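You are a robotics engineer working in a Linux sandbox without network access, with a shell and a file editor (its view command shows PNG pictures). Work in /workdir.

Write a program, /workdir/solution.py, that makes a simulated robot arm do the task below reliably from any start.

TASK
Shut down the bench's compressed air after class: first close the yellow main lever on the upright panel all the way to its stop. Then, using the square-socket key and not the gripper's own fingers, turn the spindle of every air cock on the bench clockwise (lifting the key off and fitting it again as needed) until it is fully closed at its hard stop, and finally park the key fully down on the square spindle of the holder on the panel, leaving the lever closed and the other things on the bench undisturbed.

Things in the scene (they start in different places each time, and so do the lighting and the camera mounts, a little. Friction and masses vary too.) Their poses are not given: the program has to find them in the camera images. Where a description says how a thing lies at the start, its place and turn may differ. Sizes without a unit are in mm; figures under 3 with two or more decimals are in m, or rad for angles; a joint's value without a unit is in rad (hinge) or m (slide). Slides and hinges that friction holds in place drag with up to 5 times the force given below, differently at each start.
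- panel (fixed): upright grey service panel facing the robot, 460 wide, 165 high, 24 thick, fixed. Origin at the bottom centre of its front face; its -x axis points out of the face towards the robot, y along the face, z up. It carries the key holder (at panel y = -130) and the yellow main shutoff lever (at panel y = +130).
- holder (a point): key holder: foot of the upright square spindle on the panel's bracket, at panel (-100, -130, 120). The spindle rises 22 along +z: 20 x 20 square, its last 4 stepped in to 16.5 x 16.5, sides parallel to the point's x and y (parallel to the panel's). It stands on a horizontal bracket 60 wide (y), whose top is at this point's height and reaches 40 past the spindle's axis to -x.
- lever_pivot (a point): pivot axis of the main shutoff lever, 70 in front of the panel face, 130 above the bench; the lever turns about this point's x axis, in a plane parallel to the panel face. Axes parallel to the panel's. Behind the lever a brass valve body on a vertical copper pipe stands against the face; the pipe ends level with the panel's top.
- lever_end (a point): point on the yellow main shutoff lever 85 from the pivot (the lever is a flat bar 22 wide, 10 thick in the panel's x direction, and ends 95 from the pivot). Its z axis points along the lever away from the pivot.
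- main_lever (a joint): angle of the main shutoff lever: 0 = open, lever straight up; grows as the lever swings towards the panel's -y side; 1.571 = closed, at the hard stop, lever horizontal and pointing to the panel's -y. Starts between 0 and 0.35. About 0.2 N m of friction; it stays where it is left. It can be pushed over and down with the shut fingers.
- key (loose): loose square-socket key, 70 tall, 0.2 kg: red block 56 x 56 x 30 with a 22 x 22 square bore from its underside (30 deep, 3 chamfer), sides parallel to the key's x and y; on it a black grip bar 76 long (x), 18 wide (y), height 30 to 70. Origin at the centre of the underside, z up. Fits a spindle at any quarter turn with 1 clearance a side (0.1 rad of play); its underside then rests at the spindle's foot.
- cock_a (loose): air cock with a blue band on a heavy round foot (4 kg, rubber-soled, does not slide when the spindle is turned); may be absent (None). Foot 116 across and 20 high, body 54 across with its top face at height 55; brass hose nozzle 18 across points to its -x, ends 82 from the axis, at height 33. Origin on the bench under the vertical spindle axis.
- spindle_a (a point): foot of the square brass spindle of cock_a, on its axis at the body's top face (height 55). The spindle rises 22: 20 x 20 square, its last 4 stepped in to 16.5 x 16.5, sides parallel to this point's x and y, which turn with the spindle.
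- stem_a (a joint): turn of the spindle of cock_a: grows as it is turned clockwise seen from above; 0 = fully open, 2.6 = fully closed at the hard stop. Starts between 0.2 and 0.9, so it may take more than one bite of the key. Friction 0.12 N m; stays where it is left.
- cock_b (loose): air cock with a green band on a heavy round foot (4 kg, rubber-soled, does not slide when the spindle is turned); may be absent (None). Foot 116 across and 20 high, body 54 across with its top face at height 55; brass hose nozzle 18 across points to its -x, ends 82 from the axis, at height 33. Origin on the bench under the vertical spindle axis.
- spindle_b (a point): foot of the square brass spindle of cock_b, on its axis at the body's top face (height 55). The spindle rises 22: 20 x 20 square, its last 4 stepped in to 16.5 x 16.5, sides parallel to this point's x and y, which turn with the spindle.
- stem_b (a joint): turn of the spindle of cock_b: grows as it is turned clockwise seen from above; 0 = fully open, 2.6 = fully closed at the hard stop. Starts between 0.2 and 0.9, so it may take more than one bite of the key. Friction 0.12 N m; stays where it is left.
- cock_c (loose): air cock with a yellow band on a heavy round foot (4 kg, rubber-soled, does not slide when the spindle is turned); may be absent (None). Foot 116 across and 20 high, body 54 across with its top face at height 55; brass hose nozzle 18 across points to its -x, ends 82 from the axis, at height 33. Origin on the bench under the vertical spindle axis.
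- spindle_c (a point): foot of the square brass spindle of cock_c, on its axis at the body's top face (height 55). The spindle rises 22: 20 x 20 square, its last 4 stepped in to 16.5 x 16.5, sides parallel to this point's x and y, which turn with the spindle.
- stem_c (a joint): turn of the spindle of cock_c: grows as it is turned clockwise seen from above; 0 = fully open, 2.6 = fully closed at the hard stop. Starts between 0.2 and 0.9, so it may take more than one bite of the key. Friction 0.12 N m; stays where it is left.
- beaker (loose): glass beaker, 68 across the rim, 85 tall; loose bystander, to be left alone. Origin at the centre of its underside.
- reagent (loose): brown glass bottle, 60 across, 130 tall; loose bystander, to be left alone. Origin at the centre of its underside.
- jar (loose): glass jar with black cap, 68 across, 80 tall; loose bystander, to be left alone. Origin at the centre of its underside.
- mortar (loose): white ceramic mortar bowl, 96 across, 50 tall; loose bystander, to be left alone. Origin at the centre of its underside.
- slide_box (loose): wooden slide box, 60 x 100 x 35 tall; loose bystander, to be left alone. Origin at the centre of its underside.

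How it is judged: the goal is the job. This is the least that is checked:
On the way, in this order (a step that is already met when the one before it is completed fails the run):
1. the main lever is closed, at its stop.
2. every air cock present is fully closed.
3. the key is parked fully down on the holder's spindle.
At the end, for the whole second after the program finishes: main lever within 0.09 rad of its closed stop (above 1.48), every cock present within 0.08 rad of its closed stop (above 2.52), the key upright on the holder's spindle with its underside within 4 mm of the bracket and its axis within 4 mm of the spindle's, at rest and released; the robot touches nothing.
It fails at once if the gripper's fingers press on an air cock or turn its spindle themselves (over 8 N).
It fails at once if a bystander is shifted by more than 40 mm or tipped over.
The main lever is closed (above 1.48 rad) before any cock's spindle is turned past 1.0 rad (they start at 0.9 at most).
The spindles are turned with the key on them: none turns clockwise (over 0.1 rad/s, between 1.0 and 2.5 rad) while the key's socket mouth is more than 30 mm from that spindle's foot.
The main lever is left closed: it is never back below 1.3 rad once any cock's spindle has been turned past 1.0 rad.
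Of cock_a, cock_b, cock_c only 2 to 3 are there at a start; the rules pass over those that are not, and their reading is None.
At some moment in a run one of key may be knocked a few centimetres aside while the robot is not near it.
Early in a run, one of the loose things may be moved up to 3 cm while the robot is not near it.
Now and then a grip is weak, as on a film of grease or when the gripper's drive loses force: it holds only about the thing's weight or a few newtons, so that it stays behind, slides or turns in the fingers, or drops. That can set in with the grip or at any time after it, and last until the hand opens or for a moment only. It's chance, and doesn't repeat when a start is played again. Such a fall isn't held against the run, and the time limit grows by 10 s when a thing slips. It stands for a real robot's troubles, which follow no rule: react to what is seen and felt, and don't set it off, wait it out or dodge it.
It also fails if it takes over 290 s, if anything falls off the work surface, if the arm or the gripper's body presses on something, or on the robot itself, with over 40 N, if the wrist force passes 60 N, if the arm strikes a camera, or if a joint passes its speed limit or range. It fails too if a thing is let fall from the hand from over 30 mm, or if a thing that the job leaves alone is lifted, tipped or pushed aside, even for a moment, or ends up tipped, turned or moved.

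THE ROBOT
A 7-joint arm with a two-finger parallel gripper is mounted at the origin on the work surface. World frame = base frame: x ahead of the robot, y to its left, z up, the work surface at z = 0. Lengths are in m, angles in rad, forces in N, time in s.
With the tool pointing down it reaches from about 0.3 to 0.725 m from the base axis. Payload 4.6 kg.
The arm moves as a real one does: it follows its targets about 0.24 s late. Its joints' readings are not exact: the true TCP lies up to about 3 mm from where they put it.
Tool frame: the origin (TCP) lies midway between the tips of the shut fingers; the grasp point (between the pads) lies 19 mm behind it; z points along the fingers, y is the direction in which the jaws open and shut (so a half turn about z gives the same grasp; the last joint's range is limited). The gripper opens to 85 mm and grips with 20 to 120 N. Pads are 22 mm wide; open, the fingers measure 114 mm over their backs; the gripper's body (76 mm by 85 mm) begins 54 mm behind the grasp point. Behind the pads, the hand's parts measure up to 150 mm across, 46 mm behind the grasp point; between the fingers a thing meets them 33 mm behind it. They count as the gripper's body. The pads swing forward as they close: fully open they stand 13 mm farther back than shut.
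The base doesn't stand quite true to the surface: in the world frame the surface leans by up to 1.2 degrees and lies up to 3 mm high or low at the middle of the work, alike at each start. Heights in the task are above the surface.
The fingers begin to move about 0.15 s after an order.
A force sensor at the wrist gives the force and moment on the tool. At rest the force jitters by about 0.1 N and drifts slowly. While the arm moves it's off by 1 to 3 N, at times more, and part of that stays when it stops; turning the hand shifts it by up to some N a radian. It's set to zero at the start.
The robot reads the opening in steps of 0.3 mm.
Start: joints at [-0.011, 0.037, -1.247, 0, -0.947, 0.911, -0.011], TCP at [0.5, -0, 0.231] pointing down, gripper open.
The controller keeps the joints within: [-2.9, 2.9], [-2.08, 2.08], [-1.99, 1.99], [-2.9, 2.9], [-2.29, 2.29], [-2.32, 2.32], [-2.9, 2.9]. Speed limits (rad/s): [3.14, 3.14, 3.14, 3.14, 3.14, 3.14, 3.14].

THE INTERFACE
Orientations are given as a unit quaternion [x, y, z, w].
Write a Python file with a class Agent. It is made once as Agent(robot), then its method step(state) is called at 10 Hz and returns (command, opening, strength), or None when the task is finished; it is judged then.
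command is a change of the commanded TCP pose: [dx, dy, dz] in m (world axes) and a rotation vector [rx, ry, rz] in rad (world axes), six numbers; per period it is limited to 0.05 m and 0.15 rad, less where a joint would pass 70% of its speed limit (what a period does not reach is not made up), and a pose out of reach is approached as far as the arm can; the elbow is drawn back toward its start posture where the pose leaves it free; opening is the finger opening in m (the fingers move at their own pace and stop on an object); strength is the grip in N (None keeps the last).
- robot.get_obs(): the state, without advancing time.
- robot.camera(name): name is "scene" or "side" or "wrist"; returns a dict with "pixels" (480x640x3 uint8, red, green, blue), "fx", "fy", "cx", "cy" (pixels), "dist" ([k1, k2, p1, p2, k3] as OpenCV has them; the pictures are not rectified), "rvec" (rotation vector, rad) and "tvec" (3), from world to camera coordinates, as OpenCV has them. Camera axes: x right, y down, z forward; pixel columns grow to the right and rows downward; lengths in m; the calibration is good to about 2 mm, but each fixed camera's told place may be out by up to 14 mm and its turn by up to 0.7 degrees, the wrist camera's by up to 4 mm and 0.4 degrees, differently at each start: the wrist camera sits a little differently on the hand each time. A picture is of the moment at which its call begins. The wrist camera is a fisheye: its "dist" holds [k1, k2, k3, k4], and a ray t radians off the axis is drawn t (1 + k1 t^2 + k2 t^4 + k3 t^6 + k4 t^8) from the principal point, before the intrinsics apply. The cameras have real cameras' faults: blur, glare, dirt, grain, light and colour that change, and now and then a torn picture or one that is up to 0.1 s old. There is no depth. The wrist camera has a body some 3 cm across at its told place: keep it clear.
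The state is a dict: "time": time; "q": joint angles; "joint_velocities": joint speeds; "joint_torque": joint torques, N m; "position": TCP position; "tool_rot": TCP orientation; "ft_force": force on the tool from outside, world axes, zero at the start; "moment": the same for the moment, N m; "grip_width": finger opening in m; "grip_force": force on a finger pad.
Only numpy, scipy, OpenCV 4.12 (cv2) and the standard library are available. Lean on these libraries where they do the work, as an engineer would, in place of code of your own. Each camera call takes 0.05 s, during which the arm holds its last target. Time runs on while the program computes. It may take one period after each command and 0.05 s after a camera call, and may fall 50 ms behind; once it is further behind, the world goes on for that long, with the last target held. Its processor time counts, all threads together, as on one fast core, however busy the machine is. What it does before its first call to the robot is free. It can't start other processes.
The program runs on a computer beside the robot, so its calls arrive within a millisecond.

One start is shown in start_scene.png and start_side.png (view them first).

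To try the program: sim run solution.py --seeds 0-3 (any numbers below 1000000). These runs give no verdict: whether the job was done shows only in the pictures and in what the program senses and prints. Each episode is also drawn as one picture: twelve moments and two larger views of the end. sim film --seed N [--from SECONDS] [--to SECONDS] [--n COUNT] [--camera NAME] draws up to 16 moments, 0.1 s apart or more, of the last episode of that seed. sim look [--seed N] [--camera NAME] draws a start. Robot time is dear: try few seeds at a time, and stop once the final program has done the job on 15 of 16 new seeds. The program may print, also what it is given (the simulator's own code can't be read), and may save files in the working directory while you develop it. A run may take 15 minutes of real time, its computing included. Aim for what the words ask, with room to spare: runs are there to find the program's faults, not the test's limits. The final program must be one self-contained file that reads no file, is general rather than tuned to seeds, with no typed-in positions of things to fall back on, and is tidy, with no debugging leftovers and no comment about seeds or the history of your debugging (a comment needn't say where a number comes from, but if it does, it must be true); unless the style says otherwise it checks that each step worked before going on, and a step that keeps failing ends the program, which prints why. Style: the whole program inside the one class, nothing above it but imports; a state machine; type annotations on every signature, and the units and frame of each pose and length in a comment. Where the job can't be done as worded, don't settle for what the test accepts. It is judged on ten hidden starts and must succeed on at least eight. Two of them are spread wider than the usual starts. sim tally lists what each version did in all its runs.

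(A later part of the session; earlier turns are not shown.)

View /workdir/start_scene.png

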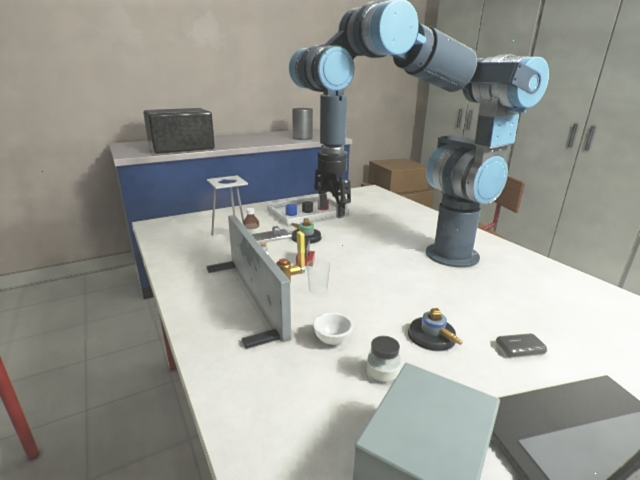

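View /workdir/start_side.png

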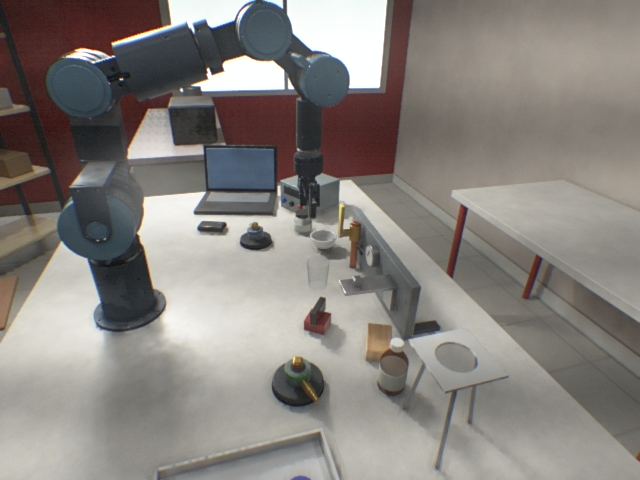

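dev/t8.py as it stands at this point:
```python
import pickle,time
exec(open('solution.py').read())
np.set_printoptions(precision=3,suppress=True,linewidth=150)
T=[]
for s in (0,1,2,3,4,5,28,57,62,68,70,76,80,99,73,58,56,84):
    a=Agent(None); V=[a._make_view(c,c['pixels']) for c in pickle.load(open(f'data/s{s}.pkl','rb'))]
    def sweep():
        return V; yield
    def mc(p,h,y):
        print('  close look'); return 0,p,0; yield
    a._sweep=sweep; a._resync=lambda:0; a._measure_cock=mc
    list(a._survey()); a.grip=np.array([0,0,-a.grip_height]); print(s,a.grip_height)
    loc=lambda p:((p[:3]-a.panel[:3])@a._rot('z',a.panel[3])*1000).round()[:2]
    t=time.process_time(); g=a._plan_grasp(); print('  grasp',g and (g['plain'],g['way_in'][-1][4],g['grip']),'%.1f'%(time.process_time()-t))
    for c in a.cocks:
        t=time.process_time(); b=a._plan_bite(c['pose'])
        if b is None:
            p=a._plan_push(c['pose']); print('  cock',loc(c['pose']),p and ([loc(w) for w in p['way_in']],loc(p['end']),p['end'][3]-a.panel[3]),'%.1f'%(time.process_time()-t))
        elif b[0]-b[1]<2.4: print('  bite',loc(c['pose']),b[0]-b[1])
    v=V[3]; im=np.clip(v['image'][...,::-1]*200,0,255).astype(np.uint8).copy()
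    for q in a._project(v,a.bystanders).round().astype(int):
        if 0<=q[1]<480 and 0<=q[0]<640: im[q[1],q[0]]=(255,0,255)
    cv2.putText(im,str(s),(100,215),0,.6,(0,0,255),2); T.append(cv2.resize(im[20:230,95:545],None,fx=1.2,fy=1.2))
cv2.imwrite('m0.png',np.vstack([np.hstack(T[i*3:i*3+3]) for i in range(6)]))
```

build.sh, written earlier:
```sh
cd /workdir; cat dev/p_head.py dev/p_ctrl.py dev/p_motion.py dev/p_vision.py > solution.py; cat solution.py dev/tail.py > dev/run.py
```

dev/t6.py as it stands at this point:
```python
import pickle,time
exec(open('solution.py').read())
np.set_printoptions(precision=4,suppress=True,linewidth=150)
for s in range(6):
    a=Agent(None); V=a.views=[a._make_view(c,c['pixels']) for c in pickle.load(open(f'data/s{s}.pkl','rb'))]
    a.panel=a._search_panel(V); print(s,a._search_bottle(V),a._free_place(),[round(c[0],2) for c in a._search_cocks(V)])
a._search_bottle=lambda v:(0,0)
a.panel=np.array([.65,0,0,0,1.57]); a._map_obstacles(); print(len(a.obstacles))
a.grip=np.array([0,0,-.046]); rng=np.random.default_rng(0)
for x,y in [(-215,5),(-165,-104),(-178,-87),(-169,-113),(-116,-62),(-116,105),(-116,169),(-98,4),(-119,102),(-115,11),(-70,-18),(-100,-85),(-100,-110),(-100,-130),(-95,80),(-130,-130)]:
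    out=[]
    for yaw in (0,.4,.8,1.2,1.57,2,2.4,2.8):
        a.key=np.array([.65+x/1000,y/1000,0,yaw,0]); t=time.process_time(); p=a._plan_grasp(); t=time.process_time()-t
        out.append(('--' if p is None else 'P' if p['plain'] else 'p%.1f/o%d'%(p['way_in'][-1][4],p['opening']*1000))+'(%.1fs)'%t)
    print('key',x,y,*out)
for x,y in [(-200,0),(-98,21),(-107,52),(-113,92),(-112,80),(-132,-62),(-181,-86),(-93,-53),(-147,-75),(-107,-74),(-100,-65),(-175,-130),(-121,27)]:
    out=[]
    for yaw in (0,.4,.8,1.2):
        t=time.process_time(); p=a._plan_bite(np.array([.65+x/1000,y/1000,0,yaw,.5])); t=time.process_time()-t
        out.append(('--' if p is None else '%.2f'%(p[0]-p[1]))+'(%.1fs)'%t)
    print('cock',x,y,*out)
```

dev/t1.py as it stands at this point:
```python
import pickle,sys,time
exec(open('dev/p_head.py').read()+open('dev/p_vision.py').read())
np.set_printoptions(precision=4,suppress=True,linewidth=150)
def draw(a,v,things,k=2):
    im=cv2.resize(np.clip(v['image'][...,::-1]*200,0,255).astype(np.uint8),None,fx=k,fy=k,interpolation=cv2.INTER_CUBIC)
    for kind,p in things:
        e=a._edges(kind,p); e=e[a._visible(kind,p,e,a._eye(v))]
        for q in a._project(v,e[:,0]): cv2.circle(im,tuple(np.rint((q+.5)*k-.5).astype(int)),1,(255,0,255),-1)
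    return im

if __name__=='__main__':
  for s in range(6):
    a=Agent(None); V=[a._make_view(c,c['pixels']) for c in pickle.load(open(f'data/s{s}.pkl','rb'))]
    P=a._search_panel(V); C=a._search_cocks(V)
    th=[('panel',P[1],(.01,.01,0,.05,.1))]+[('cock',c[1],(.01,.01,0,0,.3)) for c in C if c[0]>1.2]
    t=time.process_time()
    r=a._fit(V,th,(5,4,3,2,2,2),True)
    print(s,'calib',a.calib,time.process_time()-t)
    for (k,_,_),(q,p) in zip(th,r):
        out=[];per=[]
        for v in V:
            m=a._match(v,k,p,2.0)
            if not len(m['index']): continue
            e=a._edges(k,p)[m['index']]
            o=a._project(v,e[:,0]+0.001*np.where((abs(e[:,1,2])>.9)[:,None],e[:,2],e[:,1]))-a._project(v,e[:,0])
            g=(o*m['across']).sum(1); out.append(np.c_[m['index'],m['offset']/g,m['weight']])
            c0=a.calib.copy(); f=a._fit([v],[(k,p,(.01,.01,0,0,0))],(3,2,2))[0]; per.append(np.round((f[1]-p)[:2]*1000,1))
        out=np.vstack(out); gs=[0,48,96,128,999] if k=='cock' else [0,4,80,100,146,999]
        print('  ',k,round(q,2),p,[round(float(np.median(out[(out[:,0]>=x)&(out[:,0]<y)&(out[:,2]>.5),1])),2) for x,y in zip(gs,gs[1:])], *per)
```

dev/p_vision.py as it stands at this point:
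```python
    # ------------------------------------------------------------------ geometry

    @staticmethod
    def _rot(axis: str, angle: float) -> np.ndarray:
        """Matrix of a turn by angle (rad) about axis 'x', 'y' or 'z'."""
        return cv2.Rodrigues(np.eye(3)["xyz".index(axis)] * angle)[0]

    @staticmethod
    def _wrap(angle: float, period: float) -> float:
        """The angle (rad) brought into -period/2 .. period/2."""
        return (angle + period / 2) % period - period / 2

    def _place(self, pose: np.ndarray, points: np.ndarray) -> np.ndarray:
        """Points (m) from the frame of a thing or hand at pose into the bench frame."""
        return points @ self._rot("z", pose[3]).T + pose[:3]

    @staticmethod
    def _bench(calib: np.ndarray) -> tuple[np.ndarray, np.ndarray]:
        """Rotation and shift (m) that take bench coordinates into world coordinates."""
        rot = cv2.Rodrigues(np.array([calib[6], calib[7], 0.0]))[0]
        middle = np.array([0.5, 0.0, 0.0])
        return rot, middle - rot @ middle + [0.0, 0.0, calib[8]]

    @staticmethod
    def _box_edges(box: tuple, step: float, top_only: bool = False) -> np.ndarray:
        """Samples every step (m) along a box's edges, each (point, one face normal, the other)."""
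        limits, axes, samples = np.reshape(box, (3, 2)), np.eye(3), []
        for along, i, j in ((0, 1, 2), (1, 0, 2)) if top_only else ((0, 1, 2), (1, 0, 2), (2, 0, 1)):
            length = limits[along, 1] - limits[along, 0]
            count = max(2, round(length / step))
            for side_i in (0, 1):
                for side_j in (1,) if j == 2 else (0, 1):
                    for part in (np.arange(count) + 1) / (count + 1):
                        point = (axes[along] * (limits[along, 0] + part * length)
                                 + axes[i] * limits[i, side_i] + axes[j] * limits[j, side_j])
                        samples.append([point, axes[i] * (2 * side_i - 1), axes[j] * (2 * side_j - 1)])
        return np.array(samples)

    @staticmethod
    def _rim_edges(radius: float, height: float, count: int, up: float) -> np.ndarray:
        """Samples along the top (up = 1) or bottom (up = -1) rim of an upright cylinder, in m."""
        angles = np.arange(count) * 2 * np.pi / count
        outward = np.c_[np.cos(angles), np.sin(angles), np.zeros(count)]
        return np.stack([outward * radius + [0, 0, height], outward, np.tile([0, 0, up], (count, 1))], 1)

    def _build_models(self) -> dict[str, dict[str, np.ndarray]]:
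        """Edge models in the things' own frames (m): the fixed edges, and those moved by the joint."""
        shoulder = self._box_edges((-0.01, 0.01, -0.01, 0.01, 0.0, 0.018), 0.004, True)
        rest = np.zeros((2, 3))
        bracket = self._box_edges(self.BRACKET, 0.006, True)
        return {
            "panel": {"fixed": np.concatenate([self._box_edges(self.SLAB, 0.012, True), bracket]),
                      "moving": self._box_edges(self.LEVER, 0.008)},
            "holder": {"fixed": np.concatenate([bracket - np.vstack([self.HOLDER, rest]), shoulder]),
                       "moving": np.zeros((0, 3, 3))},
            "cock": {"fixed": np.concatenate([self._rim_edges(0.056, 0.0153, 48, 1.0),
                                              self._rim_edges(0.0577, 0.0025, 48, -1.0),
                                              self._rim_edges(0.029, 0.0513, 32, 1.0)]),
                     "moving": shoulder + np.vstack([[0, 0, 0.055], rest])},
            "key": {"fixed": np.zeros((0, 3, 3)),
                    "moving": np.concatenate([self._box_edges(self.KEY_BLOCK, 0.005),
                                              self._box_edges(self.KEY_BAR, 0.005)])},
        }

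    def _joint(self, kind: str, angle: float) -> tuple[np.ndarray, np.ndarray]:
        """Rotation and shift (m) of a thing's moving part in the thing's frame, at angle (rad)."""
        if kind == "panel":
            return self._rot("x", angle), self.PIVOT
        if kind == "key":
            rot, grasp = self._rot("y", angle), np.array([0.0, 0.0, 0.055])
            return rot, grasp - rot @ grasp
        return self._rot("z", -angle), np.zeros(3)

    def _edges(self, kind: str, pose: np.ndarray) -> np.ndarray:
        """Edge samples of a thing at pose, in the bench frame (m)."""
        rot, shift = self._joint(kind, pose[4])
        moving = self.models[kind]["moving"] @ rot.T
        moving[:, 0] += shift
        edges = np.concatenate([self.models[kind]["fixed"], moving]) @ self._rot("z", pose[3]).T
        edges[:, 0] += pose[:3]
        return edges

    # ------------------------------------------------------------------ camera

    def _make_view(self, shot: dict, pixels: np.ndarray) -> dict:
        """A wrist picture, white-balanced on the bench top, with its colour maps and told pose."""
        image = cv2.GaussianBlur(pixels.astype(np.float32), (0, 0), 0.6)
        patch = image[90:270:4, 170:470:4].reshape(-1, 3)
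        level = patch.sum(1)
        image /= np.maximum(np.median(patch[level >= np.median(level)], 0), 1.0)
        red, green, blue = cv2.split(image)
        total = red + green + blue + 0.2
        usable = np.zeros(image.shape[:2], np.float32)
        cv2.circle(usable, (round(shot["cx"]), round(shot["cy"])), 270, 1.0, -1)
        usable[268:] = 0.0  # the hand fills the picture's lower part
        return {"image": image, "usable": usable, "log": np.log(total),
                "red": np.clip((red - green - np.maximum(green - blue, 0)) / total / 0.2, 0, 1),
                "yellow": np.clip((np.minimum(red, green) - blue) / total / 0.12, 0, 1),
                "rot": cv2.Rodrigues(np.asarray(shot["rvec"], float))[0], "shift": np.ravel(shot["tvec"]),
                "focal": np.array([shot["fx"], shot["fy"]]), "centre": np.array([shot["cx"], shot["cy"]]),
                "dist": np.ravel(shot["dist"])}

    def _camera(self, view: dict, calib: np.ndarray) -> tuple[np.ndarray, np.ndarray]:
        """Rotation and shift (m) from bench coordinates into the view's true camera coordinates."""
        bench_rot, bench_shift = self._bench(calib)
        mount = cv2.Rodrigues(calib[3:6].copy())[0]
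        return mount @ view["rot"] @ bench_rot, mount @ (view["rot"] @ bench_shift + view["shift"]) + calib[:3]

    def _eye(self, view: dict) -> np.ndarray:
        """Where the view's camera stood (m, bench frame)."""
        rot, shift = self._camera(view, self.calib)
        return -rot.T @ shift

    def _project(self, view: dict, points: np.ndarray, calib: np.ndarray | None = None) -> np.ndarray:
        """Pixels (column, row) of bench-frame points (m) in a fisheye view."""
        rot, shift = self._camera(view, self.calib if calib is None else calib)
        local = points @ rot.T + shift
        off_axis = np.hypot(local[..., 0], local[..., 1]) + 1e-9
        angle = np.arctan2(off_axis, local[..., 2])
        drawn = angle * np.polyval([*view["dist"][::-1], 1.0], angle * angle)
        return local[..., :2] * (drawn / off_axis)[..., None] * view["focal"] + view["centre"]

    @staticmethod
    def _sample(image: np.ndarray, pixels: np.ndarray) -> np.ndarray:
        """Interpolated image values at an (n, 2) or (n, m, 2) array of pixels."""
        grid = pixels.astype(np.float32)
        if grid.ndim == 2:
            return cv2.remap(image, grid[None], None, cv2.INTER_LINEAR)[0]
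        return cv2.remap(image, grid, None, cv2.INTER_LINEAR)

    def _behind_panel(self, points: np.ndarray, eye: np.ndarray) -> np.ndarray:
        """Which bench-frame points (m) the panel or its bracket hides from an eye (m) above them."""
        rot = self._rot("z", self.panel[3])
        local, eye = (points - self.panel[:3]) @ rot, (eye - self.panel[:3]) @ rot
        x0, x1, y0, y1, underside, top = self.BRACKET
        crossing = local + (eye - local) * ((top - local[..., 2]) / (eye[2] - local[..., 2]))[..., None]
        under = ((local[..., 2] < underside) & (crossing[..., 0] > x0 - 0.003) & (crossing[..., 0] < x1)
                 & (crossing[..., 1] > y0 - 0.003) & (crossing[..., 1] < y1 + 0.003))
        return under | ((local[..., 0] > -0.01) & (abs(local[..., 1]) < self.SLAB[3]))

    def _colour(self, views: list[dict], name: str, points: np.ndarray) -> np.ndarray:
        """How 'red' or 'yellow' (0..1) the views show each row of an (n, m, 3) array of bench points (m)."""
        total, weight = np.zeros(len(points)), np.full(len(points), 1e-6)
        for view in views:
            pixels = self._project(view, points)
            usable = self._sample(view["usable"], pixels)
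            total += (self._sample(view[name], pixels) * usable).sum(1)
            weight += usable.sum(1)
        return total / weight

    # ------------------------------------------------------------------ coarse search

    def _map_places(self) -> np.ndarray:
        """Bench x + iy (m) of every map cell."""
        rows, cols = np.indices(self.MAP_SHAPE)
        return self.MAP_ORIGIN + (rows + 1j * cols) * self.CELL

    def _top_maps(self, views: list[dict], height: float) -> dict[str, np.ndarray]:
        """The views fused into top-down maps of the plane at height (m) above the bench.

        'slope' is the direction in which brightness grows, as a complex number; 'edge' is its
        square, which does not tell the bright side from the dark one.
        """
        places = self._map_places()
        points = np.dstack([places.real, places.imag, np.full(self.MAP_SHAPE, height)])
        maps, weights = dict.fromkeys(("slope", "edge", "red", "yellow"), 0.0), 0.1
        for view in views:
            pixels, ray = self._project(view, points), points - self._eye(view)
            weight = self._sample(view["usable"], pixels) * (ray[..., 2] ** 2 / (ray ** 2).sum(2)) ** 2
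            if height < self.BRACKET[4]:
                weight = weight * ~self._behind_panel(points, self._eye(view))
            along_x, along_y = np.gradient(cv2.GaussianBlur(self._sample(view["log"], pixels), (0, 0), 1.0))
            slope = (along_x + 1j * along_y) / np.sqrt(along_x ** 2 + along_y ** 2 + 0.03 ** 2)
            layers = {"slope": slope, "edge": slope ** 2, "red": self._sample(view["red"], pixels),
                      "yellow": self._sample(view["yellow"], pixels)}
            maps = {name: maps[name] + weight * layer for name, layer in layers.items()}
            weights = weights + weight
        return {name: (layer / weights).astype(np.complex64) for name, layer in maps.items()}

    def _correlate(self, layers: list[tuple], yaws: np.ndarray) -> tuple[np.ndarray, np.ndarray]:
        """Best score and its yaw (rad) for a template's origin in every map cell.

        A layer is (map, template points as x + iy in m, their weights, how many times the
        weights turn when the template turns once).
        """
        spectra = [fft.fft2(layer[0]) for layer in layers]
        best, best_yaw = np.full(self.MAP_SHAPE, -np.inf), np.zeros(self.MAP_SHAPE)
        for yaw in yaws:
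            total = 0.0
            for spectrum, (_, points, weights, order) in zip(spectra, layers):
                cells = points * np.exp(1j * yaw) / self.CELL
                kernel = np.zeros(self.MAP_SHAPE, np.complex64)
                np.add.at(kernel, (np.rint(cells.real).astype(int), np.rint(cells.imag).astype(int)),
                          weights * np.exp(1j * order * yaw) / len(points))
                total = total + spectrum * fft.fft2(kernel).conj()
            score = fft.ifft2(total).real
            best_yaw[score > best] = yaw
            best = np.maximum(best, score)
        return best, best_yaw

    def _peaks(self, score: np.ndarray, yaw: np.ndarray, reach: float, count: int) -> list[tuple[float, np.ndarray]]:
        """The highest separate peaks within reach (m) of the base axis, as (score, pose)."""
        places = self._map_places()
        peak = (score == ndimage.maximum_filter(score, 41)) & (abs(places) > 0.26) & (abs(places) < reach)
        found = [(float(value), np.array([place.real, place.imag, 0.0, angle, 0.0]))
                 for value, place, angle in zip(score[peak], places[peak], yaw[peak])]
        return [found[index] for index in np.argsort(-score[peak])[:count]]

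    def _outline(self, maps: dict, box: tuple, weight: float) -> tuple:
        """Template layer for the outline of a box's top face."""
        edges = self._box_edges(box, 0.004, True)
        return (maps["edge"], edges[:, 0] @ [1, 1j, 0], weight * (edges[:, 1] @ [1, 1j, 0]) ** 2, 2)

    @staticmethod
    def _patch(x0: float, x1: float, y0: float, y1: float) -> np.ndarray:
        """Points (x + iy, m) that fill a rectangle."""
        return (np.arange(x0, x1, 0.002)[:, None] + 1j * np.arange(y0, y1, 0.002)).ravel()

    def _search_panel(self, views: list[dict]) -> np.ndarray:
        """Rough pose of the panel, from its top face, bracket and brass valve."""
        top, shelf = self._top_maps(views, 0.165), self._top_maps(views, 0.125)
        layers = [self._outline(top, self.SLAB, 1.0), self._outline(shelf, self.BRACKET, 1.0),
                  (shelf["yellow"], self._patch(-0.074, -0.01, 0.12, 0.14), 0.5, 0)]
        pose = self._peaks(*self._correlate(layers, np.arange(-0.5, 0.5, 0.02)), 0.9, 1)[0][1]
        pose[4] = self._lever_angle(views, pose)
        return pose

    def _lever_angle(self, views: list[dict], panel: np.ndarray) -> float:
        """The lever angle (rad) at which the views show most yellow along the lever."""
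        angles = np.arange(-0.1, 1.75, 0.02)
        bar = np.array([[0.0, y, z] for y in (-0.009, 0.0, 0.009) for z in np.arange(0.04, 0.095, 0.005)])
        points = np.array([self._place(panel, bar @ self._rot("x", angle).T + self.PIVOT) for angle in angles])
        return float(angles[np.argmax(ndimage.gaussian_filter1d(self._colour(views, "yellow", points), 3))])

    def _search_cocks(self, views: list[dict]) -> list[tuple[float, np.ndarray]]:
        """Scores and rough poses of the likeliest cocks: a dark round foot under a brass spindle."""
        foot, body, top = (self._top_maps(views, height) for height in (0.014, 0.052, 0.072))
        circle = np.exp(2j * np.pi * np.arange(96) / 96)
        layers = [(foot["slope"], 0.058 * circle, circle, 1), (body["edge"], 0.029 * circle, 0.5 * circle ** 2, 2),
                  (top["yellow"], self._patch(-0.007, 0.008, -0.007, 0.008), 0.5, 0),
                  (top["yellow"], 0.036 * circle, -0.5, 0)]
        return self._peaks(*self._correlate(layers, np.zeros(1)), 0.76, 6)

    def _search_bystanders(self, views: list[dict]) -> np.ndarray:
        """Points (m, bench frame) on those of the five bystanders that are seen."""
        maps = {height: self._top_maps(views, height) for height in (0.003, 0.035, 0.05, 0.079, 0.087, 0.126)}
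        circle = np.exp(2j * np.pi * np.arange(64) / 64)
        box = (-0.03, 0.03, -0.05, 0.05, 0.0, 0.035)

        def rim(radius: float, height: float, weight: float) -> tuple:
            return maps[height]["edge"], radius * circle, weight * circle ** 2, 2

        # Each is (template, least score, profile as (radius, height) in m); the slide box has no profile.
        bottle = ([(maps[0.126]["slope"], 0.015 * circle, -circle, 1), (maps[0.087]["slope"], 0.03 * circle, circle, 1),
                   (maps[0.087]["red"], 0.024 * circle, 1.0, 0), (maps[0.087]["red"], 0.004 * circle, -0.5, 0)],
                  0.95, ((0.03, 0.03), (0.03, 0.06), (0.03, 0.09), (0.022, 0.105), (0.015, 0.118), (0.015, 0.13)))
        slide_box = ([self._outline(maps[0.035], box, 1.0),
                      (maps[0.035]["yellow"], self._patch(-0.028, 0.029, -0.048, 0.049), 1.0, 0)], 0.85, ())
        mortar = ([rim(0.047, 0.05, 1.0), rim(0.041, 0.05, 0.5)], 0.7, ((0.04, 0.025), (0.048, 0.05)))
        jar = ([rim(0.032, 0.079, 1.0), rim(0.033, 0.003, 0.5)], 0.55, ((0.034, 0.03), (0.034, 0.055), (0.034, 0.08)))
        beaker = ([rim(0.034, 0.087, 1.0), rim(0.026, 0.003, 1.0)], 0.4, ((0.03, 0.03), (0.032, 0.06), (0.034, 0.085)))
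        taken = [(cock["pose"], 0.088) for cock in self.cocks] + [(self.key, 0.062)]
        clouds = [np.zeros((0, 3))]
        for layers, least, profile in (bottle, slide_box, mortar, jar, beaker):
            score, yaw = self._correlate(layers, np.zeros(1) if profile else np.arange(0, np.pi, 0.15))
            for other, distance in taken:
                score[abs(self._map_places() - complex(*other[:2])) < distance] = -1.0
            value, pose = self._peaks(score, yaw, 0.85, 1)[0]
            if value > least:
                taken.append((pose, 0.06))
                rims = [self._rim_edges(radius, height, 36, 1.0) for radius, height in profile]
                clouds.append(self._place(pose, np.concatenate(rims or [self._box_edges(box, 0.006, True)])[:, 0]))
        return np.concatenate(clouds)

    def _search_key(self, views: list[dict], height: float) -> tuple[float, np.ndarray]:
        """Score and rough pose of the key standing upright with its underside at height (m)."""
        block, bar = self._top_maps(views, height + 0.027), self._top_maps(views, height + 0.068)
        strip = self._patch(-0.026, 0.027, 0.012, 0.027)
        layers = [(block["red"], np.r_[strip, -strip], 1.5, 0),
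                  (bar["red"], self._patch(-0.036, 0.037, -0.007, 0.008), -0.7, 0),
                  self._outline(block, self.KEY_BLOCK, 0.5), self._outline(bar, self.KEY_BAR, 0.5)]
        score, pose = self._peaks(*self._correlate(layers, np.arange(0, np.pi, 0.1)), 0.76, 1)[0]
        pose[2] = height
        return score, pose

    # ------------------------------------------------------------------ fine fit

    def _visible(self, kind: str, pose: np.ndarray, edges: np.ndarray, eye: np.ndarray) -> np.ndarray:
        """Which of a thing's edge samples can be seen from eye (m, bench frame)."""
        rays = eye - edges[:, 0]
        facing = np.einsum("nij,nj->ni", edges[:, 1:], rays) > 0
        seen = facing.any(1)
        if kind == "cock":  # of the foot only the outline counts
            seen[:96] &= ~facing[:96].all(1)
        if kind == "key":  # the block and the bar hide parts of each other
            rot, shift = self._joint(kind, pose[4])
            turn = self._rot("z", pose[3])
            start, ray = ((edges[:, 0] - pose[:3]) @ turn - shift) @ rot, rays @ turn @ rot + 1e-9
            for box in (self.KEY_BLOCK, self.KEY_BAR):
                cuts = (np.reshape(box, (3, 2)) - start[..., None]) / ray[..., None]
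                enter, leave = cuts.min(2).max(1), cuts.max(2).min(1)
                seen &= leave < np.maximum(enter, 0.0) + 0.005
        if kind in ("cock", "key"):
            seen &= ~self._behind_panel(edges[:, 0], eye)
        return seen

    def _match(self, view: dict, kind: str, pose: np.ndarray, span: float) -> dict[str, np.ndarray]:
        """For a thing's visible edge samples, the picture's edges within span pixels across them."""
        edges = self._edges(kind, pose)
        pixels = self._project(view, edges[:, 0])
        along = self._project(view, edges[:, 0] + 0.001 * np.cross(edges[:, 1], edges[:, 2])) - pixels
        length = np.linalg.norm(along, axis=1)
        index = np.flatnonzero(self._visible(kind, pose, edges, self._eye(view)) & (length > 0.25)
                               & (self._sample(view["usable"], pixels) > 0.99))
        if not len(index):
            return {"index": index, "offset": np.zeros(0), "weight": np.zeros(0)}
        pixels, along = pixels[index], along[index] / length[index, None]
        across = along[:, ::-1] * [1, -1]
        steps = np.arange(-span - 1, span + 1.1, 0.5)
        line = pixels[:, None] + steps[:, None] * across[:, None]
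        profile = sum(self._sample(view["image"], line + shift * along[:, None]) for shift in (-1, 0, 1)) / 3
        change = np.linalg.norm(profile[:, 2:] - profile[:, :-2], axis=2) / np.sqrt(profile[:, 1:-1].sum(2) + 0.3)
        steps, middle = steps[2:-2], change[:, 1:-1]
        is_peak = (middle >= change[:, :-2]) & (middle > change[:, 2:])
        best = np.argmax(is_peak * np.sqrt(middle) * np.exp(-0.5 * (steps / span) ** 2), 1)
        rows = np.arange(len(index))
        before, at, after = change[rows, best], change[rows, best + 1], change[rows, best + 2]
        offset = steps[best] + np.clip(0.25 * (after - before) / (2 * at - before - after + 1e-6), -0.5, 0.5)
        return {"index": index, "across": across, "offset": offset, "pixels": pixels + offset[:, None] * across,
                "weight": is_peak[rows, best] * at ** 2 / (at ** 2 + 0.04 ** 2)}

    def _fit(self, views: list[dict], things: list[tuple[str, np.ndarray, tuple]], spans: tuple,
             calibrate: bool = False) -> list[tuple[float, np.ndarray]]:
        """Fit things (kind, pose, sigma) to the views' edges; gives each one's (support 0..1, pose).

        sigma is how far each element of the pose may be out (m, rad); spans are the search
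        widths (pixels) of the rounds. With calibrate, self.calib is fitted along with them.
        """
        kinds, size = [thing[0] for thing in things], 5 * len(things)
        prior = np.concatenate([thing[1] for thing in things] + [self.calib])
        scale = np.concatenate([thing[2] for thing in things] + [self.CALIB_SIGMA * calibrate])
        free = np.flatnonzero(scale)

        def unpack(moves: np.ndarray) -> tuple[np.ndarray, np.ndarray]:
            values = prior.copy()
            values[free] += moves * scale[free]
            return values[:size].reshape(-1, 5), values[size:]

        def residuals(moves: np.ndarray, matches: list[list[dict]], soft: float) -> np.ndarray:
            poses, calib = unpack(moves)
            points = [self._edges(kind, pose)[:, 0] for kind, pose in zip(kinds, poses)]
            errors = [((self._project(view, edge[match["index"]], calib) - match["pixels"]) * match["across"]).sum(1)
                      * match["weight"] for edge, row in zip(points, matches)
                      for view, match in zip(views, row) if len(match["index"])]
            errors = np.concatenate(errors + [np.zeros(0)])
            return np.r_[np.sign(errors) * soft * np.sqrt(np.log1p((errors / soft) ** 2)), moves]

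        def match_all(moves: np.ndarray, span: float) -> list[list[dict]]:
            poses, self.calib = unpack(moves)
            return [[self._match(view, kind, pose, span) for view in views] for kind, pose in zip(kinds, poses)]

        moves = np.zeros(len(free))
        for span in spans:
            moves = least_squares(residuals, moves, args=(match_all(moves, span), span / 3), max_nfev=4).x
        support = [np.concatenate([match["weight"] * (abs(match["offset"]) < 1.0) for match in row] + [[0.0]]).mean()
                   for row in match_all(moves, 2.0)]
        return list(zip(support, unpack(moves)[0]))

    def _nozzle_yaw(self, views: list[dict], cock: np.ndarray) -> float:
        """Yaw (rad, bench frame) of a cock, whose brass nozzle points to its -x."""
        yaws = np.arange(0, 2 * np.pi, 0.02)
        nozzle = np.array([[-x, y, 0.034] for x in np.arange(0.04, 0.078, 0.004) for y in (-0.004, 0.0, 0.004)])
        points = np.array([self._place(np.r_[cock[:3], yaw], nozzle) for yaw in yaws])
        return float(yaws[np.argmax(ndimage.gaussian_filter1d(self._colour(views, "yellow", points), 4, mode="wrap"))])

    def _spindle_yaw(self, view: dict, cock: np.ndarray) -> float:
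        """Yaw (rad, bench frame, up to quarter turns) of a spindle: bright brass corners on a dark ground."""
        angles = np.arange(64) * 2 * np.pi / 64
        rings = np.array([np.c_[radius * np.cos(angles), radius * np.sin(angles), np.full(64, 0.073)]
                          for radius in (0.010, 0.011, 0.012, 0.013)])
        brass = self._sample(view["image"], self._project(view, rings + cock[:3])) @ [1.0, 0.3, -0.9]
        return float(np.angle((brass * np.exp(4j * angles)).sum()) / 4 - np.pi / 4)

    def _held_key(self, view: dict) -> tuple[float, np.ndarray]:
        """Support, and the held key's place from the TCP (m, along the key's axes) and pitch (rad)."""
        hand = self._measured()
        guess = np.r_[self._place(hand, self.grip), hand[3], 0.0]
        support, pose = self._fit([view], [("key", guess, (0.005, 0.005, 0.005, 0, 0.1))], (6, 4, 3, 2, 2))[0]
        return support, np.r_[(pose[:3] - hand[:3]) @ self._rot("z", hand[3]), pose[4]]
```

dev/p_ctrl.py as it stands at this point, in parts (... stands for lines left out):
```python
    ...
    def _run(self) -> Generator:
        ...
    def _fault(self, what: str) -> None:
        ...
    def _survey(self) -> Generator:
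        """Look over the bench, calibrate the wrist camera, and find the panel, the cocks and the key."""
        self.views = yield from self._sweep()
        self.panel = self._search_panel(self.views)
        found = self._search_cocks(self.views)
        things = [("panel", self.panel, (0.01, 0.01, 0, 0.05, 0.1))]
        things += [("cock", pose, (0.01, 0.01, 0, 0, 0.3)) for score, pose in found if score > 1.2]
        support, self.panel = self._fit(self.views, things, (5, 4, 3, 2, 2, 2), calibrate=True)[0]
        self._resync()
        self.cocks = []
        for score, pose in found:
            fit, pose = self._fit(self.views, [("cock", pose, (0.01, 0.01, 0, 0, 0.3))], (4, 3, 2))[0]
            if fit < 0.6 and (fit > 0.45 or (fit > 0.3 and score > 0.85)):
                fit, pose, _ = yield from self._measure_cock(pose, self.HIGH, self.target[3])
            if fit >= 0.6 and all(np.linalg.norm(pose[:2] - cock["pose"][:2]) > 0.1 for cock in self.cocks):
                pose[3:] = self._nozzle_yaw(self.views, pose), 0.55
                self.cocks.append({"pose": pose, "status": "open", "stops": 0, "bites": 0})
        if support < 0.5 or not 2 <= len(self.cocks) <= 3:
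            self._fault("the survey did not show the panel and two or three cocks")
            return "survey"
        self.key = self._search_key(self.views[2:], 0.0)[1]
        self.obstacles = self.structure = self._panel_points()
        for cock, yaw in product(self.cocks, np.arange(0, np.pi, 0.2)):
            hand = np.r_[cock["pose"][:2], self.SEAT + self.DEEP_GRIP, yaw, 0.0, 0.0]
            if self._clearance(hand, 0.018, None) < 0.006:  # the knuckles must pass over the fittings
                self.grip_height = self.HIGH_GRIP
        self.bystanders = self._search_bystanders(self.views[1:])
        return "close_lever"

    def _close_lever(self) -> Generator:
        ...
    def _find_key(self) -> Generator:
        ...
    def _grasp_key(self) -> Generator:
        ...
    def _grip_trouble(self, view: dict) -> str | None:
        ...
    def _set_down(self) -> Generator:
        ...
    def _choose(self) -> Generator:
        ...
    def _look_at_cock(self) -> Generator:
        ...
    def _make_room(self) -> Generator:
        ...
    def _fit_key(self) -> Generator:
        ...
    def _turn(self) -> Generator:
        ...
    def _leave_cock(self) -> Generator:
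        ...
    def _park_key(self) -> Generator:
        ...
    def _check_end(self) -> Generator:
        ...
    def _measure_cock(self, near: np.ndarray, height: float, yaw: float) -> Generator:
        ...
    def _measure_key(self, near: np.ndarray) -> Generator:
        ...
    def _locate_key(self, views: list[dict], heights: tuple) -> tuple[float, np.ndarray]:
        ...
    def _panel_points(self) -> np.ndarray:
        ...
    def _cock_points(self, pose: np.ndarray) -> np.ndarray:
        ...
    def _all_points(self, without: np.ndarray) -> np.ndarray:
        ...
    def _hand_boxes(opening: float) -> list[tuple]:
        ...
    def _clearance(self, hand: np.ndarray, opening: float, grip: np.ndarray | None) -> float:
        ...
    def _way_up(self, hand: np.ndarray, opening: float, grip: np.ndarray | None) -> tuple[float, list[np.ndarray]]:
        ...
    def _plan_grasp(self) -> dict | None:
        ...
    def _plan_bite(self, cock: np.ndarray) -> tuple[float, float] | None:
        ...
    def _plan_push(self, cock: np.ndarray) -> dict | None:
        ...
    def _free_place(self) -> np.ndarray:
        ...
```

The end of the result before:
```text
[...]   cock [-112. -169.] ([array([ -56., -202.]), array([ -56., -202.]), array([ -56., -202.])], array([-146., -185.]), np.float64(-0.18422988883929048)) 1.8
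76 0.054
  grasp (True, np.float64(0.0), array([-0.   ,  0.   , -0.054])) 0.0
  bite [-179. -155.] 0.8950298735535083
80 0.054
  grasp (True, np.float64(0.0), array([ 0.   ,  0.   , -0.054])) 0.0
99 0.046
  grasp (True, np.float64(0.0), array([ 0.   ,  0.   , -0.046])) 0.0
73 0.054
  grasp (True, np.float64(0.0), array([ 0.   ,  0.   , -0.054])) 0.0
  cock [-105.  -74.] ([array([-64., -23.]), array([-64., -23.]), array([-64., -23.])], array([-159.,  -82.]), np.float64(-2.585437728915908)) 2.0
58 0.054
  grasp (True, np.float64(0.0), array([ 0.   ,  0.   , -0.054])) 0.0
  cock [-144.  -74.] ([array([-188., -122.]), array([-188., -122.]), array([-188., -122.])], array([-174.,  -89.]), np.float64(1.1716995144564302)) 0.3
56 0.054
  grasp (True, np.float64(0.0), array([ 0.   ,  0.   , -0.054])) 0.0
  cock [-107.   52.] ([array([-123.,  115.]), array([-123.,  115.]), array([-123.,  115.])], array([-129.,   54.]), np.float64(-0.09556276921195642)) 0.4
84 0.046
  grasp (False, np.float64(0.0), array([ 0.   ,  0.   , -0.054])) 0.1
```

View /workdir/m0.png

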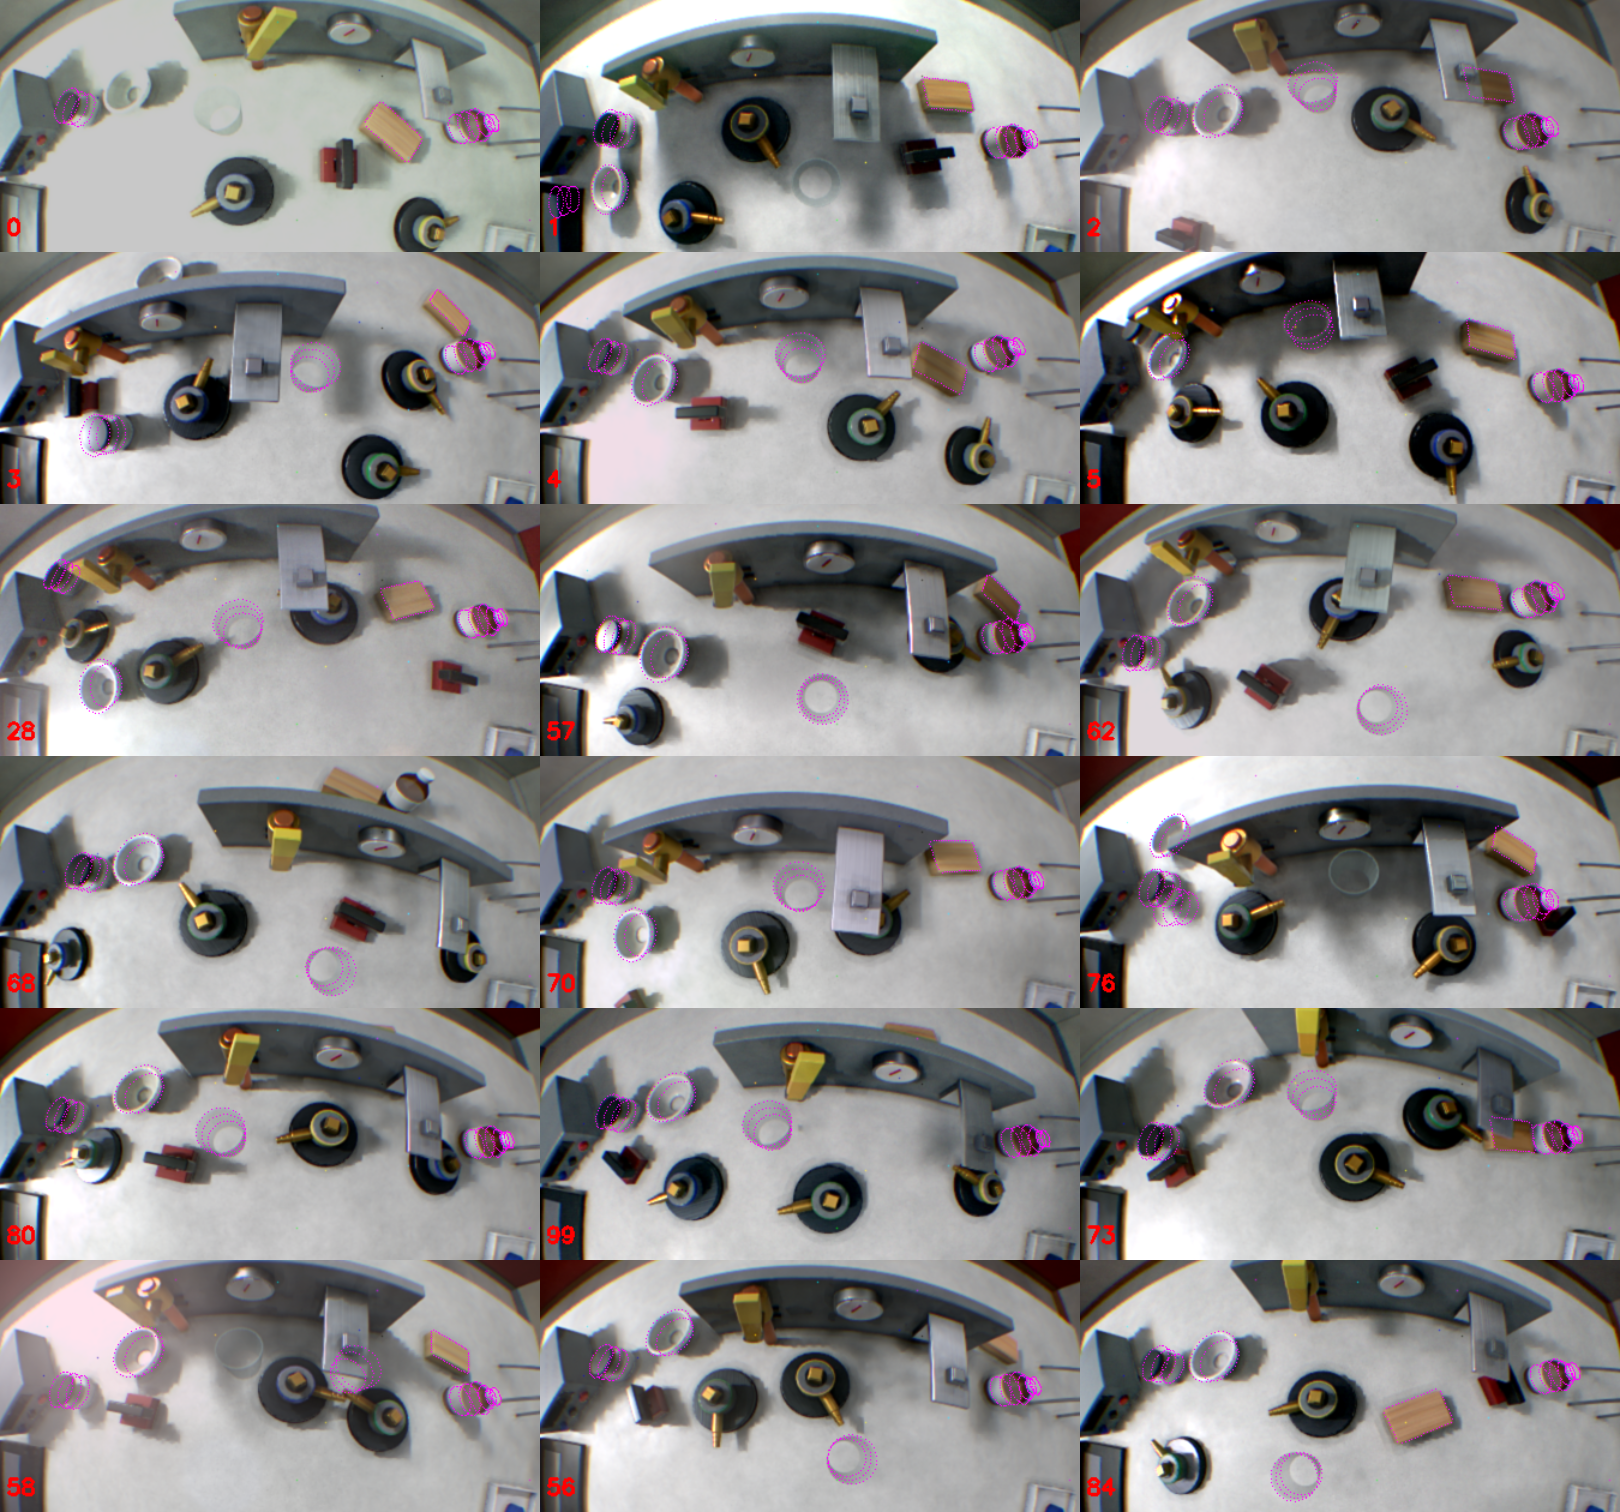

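```bash
cd /workdir; cat > dev/t9.py <<'E'
import pickle,time
exec(open('solution.py').read())
np.set_printoptions(precision=2,suppress=True,linewidth=190)
circle=np.exp(2j*np.pi*np.arange(64)/64)
H=(0.001,0.004,0.008,0.076,0.08,0.083,0.086); Rr=np.arange(0.020,0.038,0.0015); acc=[]
for s in (2,3,4,5,28,57,62,68,70,80,99,73,56,84):
    a=Agent(None); V=[a._make_view(c,c['pixels']) for c in pickle.load(open(f'data/s{s}.pkl','rb'))]
    def sweep():
        return V; yield
    a._sweep=sweep; a._resync=lambda:0
    list(a._survey()); c=a.bystanders[-36:,:2].mean(0)
    t=[]
    for h in H:
        m=a._top_maps(V,h); row=[]
        for r in Rr:
            best=(-9,0)
            for dx,dy in product((-.002,0,.002),repeat=2):
                p=(complex(c[0]+dx,c[1]+dy)+r*circle-a.MAP_ORIGIN)/a.CELL
                f=lambda z:ndimage.map_coordinates(z,[p.real,p.imag],order=1)
                best=max(best,((f(m['edge'])*circle.conj()**2).real.mean(),(f(m['slope'])*circle.conj()).real.mean()))
            row.append(best)
        t.append(row)
    acc.append(t)
acc=np.array(acc); print(Rr*1000); print(acc.mean(0)[...,0]); print(acc.mean(0)[...,1])
E
OMP_NUM_THREADS=1 OPENBLAS_NUM_THREADS=1 python3 dev/t9.py
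```

```text
[20.  21.5 23.  24.5 26.  27.5 29.  30.5 32.  33.5 35.  36.5]
[[0.17 0.24 0.3  0.37 0.41 0.41 0.36 0.29 0.23 0.17 0.13 0.11]
 [0.19 0.25 0.32 0.37 0.41 0.41 0.36 0.29 0.23 0.18 0.14 0.12]
 [0.21 0.27 0.32 0.37 0.4  0.39 0.35 0.29 0.24 0.2  0.17 0.14]
 [0.15 0.17 0.18 0.19 0.2  0.22 0.25 0.29 0.31 0.33 0.33 0.3 ]
 [0.14 0.15 0.15 0.16 0.19 0.22 0.26 0.3  0.33 0.35 0.34 0.3 ]
 [0.12 0.13 0.14 0.15 0.18 0.21 0.26 0.3  0.34 0.36 0.34 0.29]
 [0.11 0.12 0.13 0.14 0.17 0.21 0.25 0.3  0.34 0.36 0.33 0.29]]
[[-0.22 -0.23 -0.25 -0.21 -0.15 -0.1  -0.04  0.03  0.09  0.11  0.14  0.16]
 [-0.28 -0.31 -0.3  -0.24 -0.16 -0.1  -0.01  0.06  0.1   0.17  0.21  0.19]
 [-0.36 -0.37 -0.34 -0.27 -0.17 -0.08  0.01  0.08  0.16  0.24  0.24  0.23]
 [-0.22 -0.24 -0.25 -0.24 -0.19 -0.11 -0.    0.1   0.19  0.24  0.29  0.32]
 [-0.21 -0.22 -0.22 -0.21 -0.15 -0.08  0.03  0.11  0.19  0.23  0.26  0.28]
 [-0.19 -0.2  -0.2  -0.18 -0.12 -0.05  0.04  0.12  0.19  0.22  0.24  0.25]
 [-0.19 -0.19 -0.18 -0.14 -0.09 -0.01  0.08  0.14  0.19  0.22  0.23  0.21]]
```

```bash
cd /workdir; python3 - <<'E'
s=open('dev/p_vision.py').read()
s=s.replace('''("slope", "edge", "red", "yellow")''','''("slope", "edge", "faint", "red", "yellow")''')
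s=s.replace('''            slope = (along_x + 1j * along_y) / np.sqrt(along_x ** 2 + along_y ** 2 + 0.03 ** 2)
            layers = {"slope": slope, "edge": slope ** 2, "red": self._sample(view["red"], pixels),
                      "yellow": self._sample(view["yellow"], pixels)}
''','''            gradient, power = along_x + 1j * along_y, along_x ** 2 + along_y ** 2
            slope = gradient / np.sqrt(power + 0.03 ** 2)
            layers = {"slope": slope, "edge": slope ** 2,
                      "faint": gradient ** 2 / (power + 0.004 ** 2) / (1 + power / 0.1 ** 2),
                      "red": self._sample(view["red"], pixels), "yellow": self._sample(view["yellow"], pixels)}
''').replace("square, which does not tell the bright side from the dark one.","square, which does not tell the bright side from the dark one; 'faint' is the same for the\n        weak edges of glass.")
s=s.replace('''beaker = ([rim(0.034, 0.087, 1.0), rim(0.026, 0.003, 1.0)], 0.4, ((0.03, 0.03), (0.032, 0.06), (0.034, 0.085)))''','''beaker = ([(maps[0.087]["faint"], 0.0335 * circle, circle ** 2, 2),
                   (maps[0.003]["faint"], 0.0265 * circle, circle ** 2, 2)],
                  0.6, ((0.03, 0.03), (0.032, 0.06), (0.034, 0.085)))''').replace("0.087","0.085").replace("1.0), rim(0.041, 0.05, 0.5)], 0.7,","1.0), rim(0.041, 0.05, 0.5)], 0.6,")
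s=s.replace("            if value > least:","            if least==0.6: print(round(value,2),end=' ')\n            if value > least:")
open('dev/p_vision.py','w').write(s)
s=open('dev/p_ctrl.py').read()
s=s.replace("self._search_bystanders(self.views[1:])","self._search_bystanders(self.views)")
open('dev/p_ctrl.py','w').write(s)
E
sh dev/build.sh; OMP_NUM_THREADS=1 OPENBLAS_NUM_THREADS=1 python3 dev/t8.py | grep -v grasp; sed -i '/if least==0.6/d' dev/p_vision.py; sh dev/build.sh
```

View /workdir/m0.png

```text
0.68 0.98 0 0.046
0.92 0.72 1 0.054
  bite [-98.  18.] 1.8917075845334486
0.85 0.94 2 0.046
0.68 0.92 3 0.046
0.89 0.81 4 0.046
0.85 0.65 5 0.046
0.97 0.83 28 0.054
  cock [-108. -179.] ([array([ -46., -199.]), array([ -46., -199.]), array([ -46., -199.])], array([-132., -201.]), np.float64(0.02601564081852465)) 0.8
0.94 1.18 57 0.046
  bite [ -90. -201.] 1.6074911738033908
0.91 1.15 62 0.054
  cock [-106.  -98.] None 1.6
1.0 1.09 68 0.046
0.93 0.97 70 0.054
  cock [-112. -169.] ([array([ -56., -202.]), array([ -56., -202.]), array([ -56., -202.])], array([-146., -185.]), np.float64(-0.18422988883929048)) 1.8
0.9 0.78 76 0.054
  bite [-179. -155.] 0.8950298735535083
0.92 0.95 80 0.054
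0.87 1.08 99 0.046
0.94 0.9 73 0.054
  cock [-105.  -74.] ([array([-64., -23.]), array([-64., -23.]), array([-64., -23.])], array([-159.,  -82.]), np.float64(-2.585437728915908)) 1.8
0.93 0.64 58 0.054
  cock [-144.  -74.] ([array([-80., -63.]), array([-80., -63.]), array([-80., -63.])], array([-125.,  -55.]), np.float64(-0.16989313913336218)) 0.6
0.87 1.13 56 0.054
  cock [-107.   52.] ([array([-123.,  115.]), array([-123.,  115.]), array([-123.,  115.])], array([-129.,   54.]), np.float64(-0.09556276921195642)) 0.3
0.92 0.82 84 0.046
```

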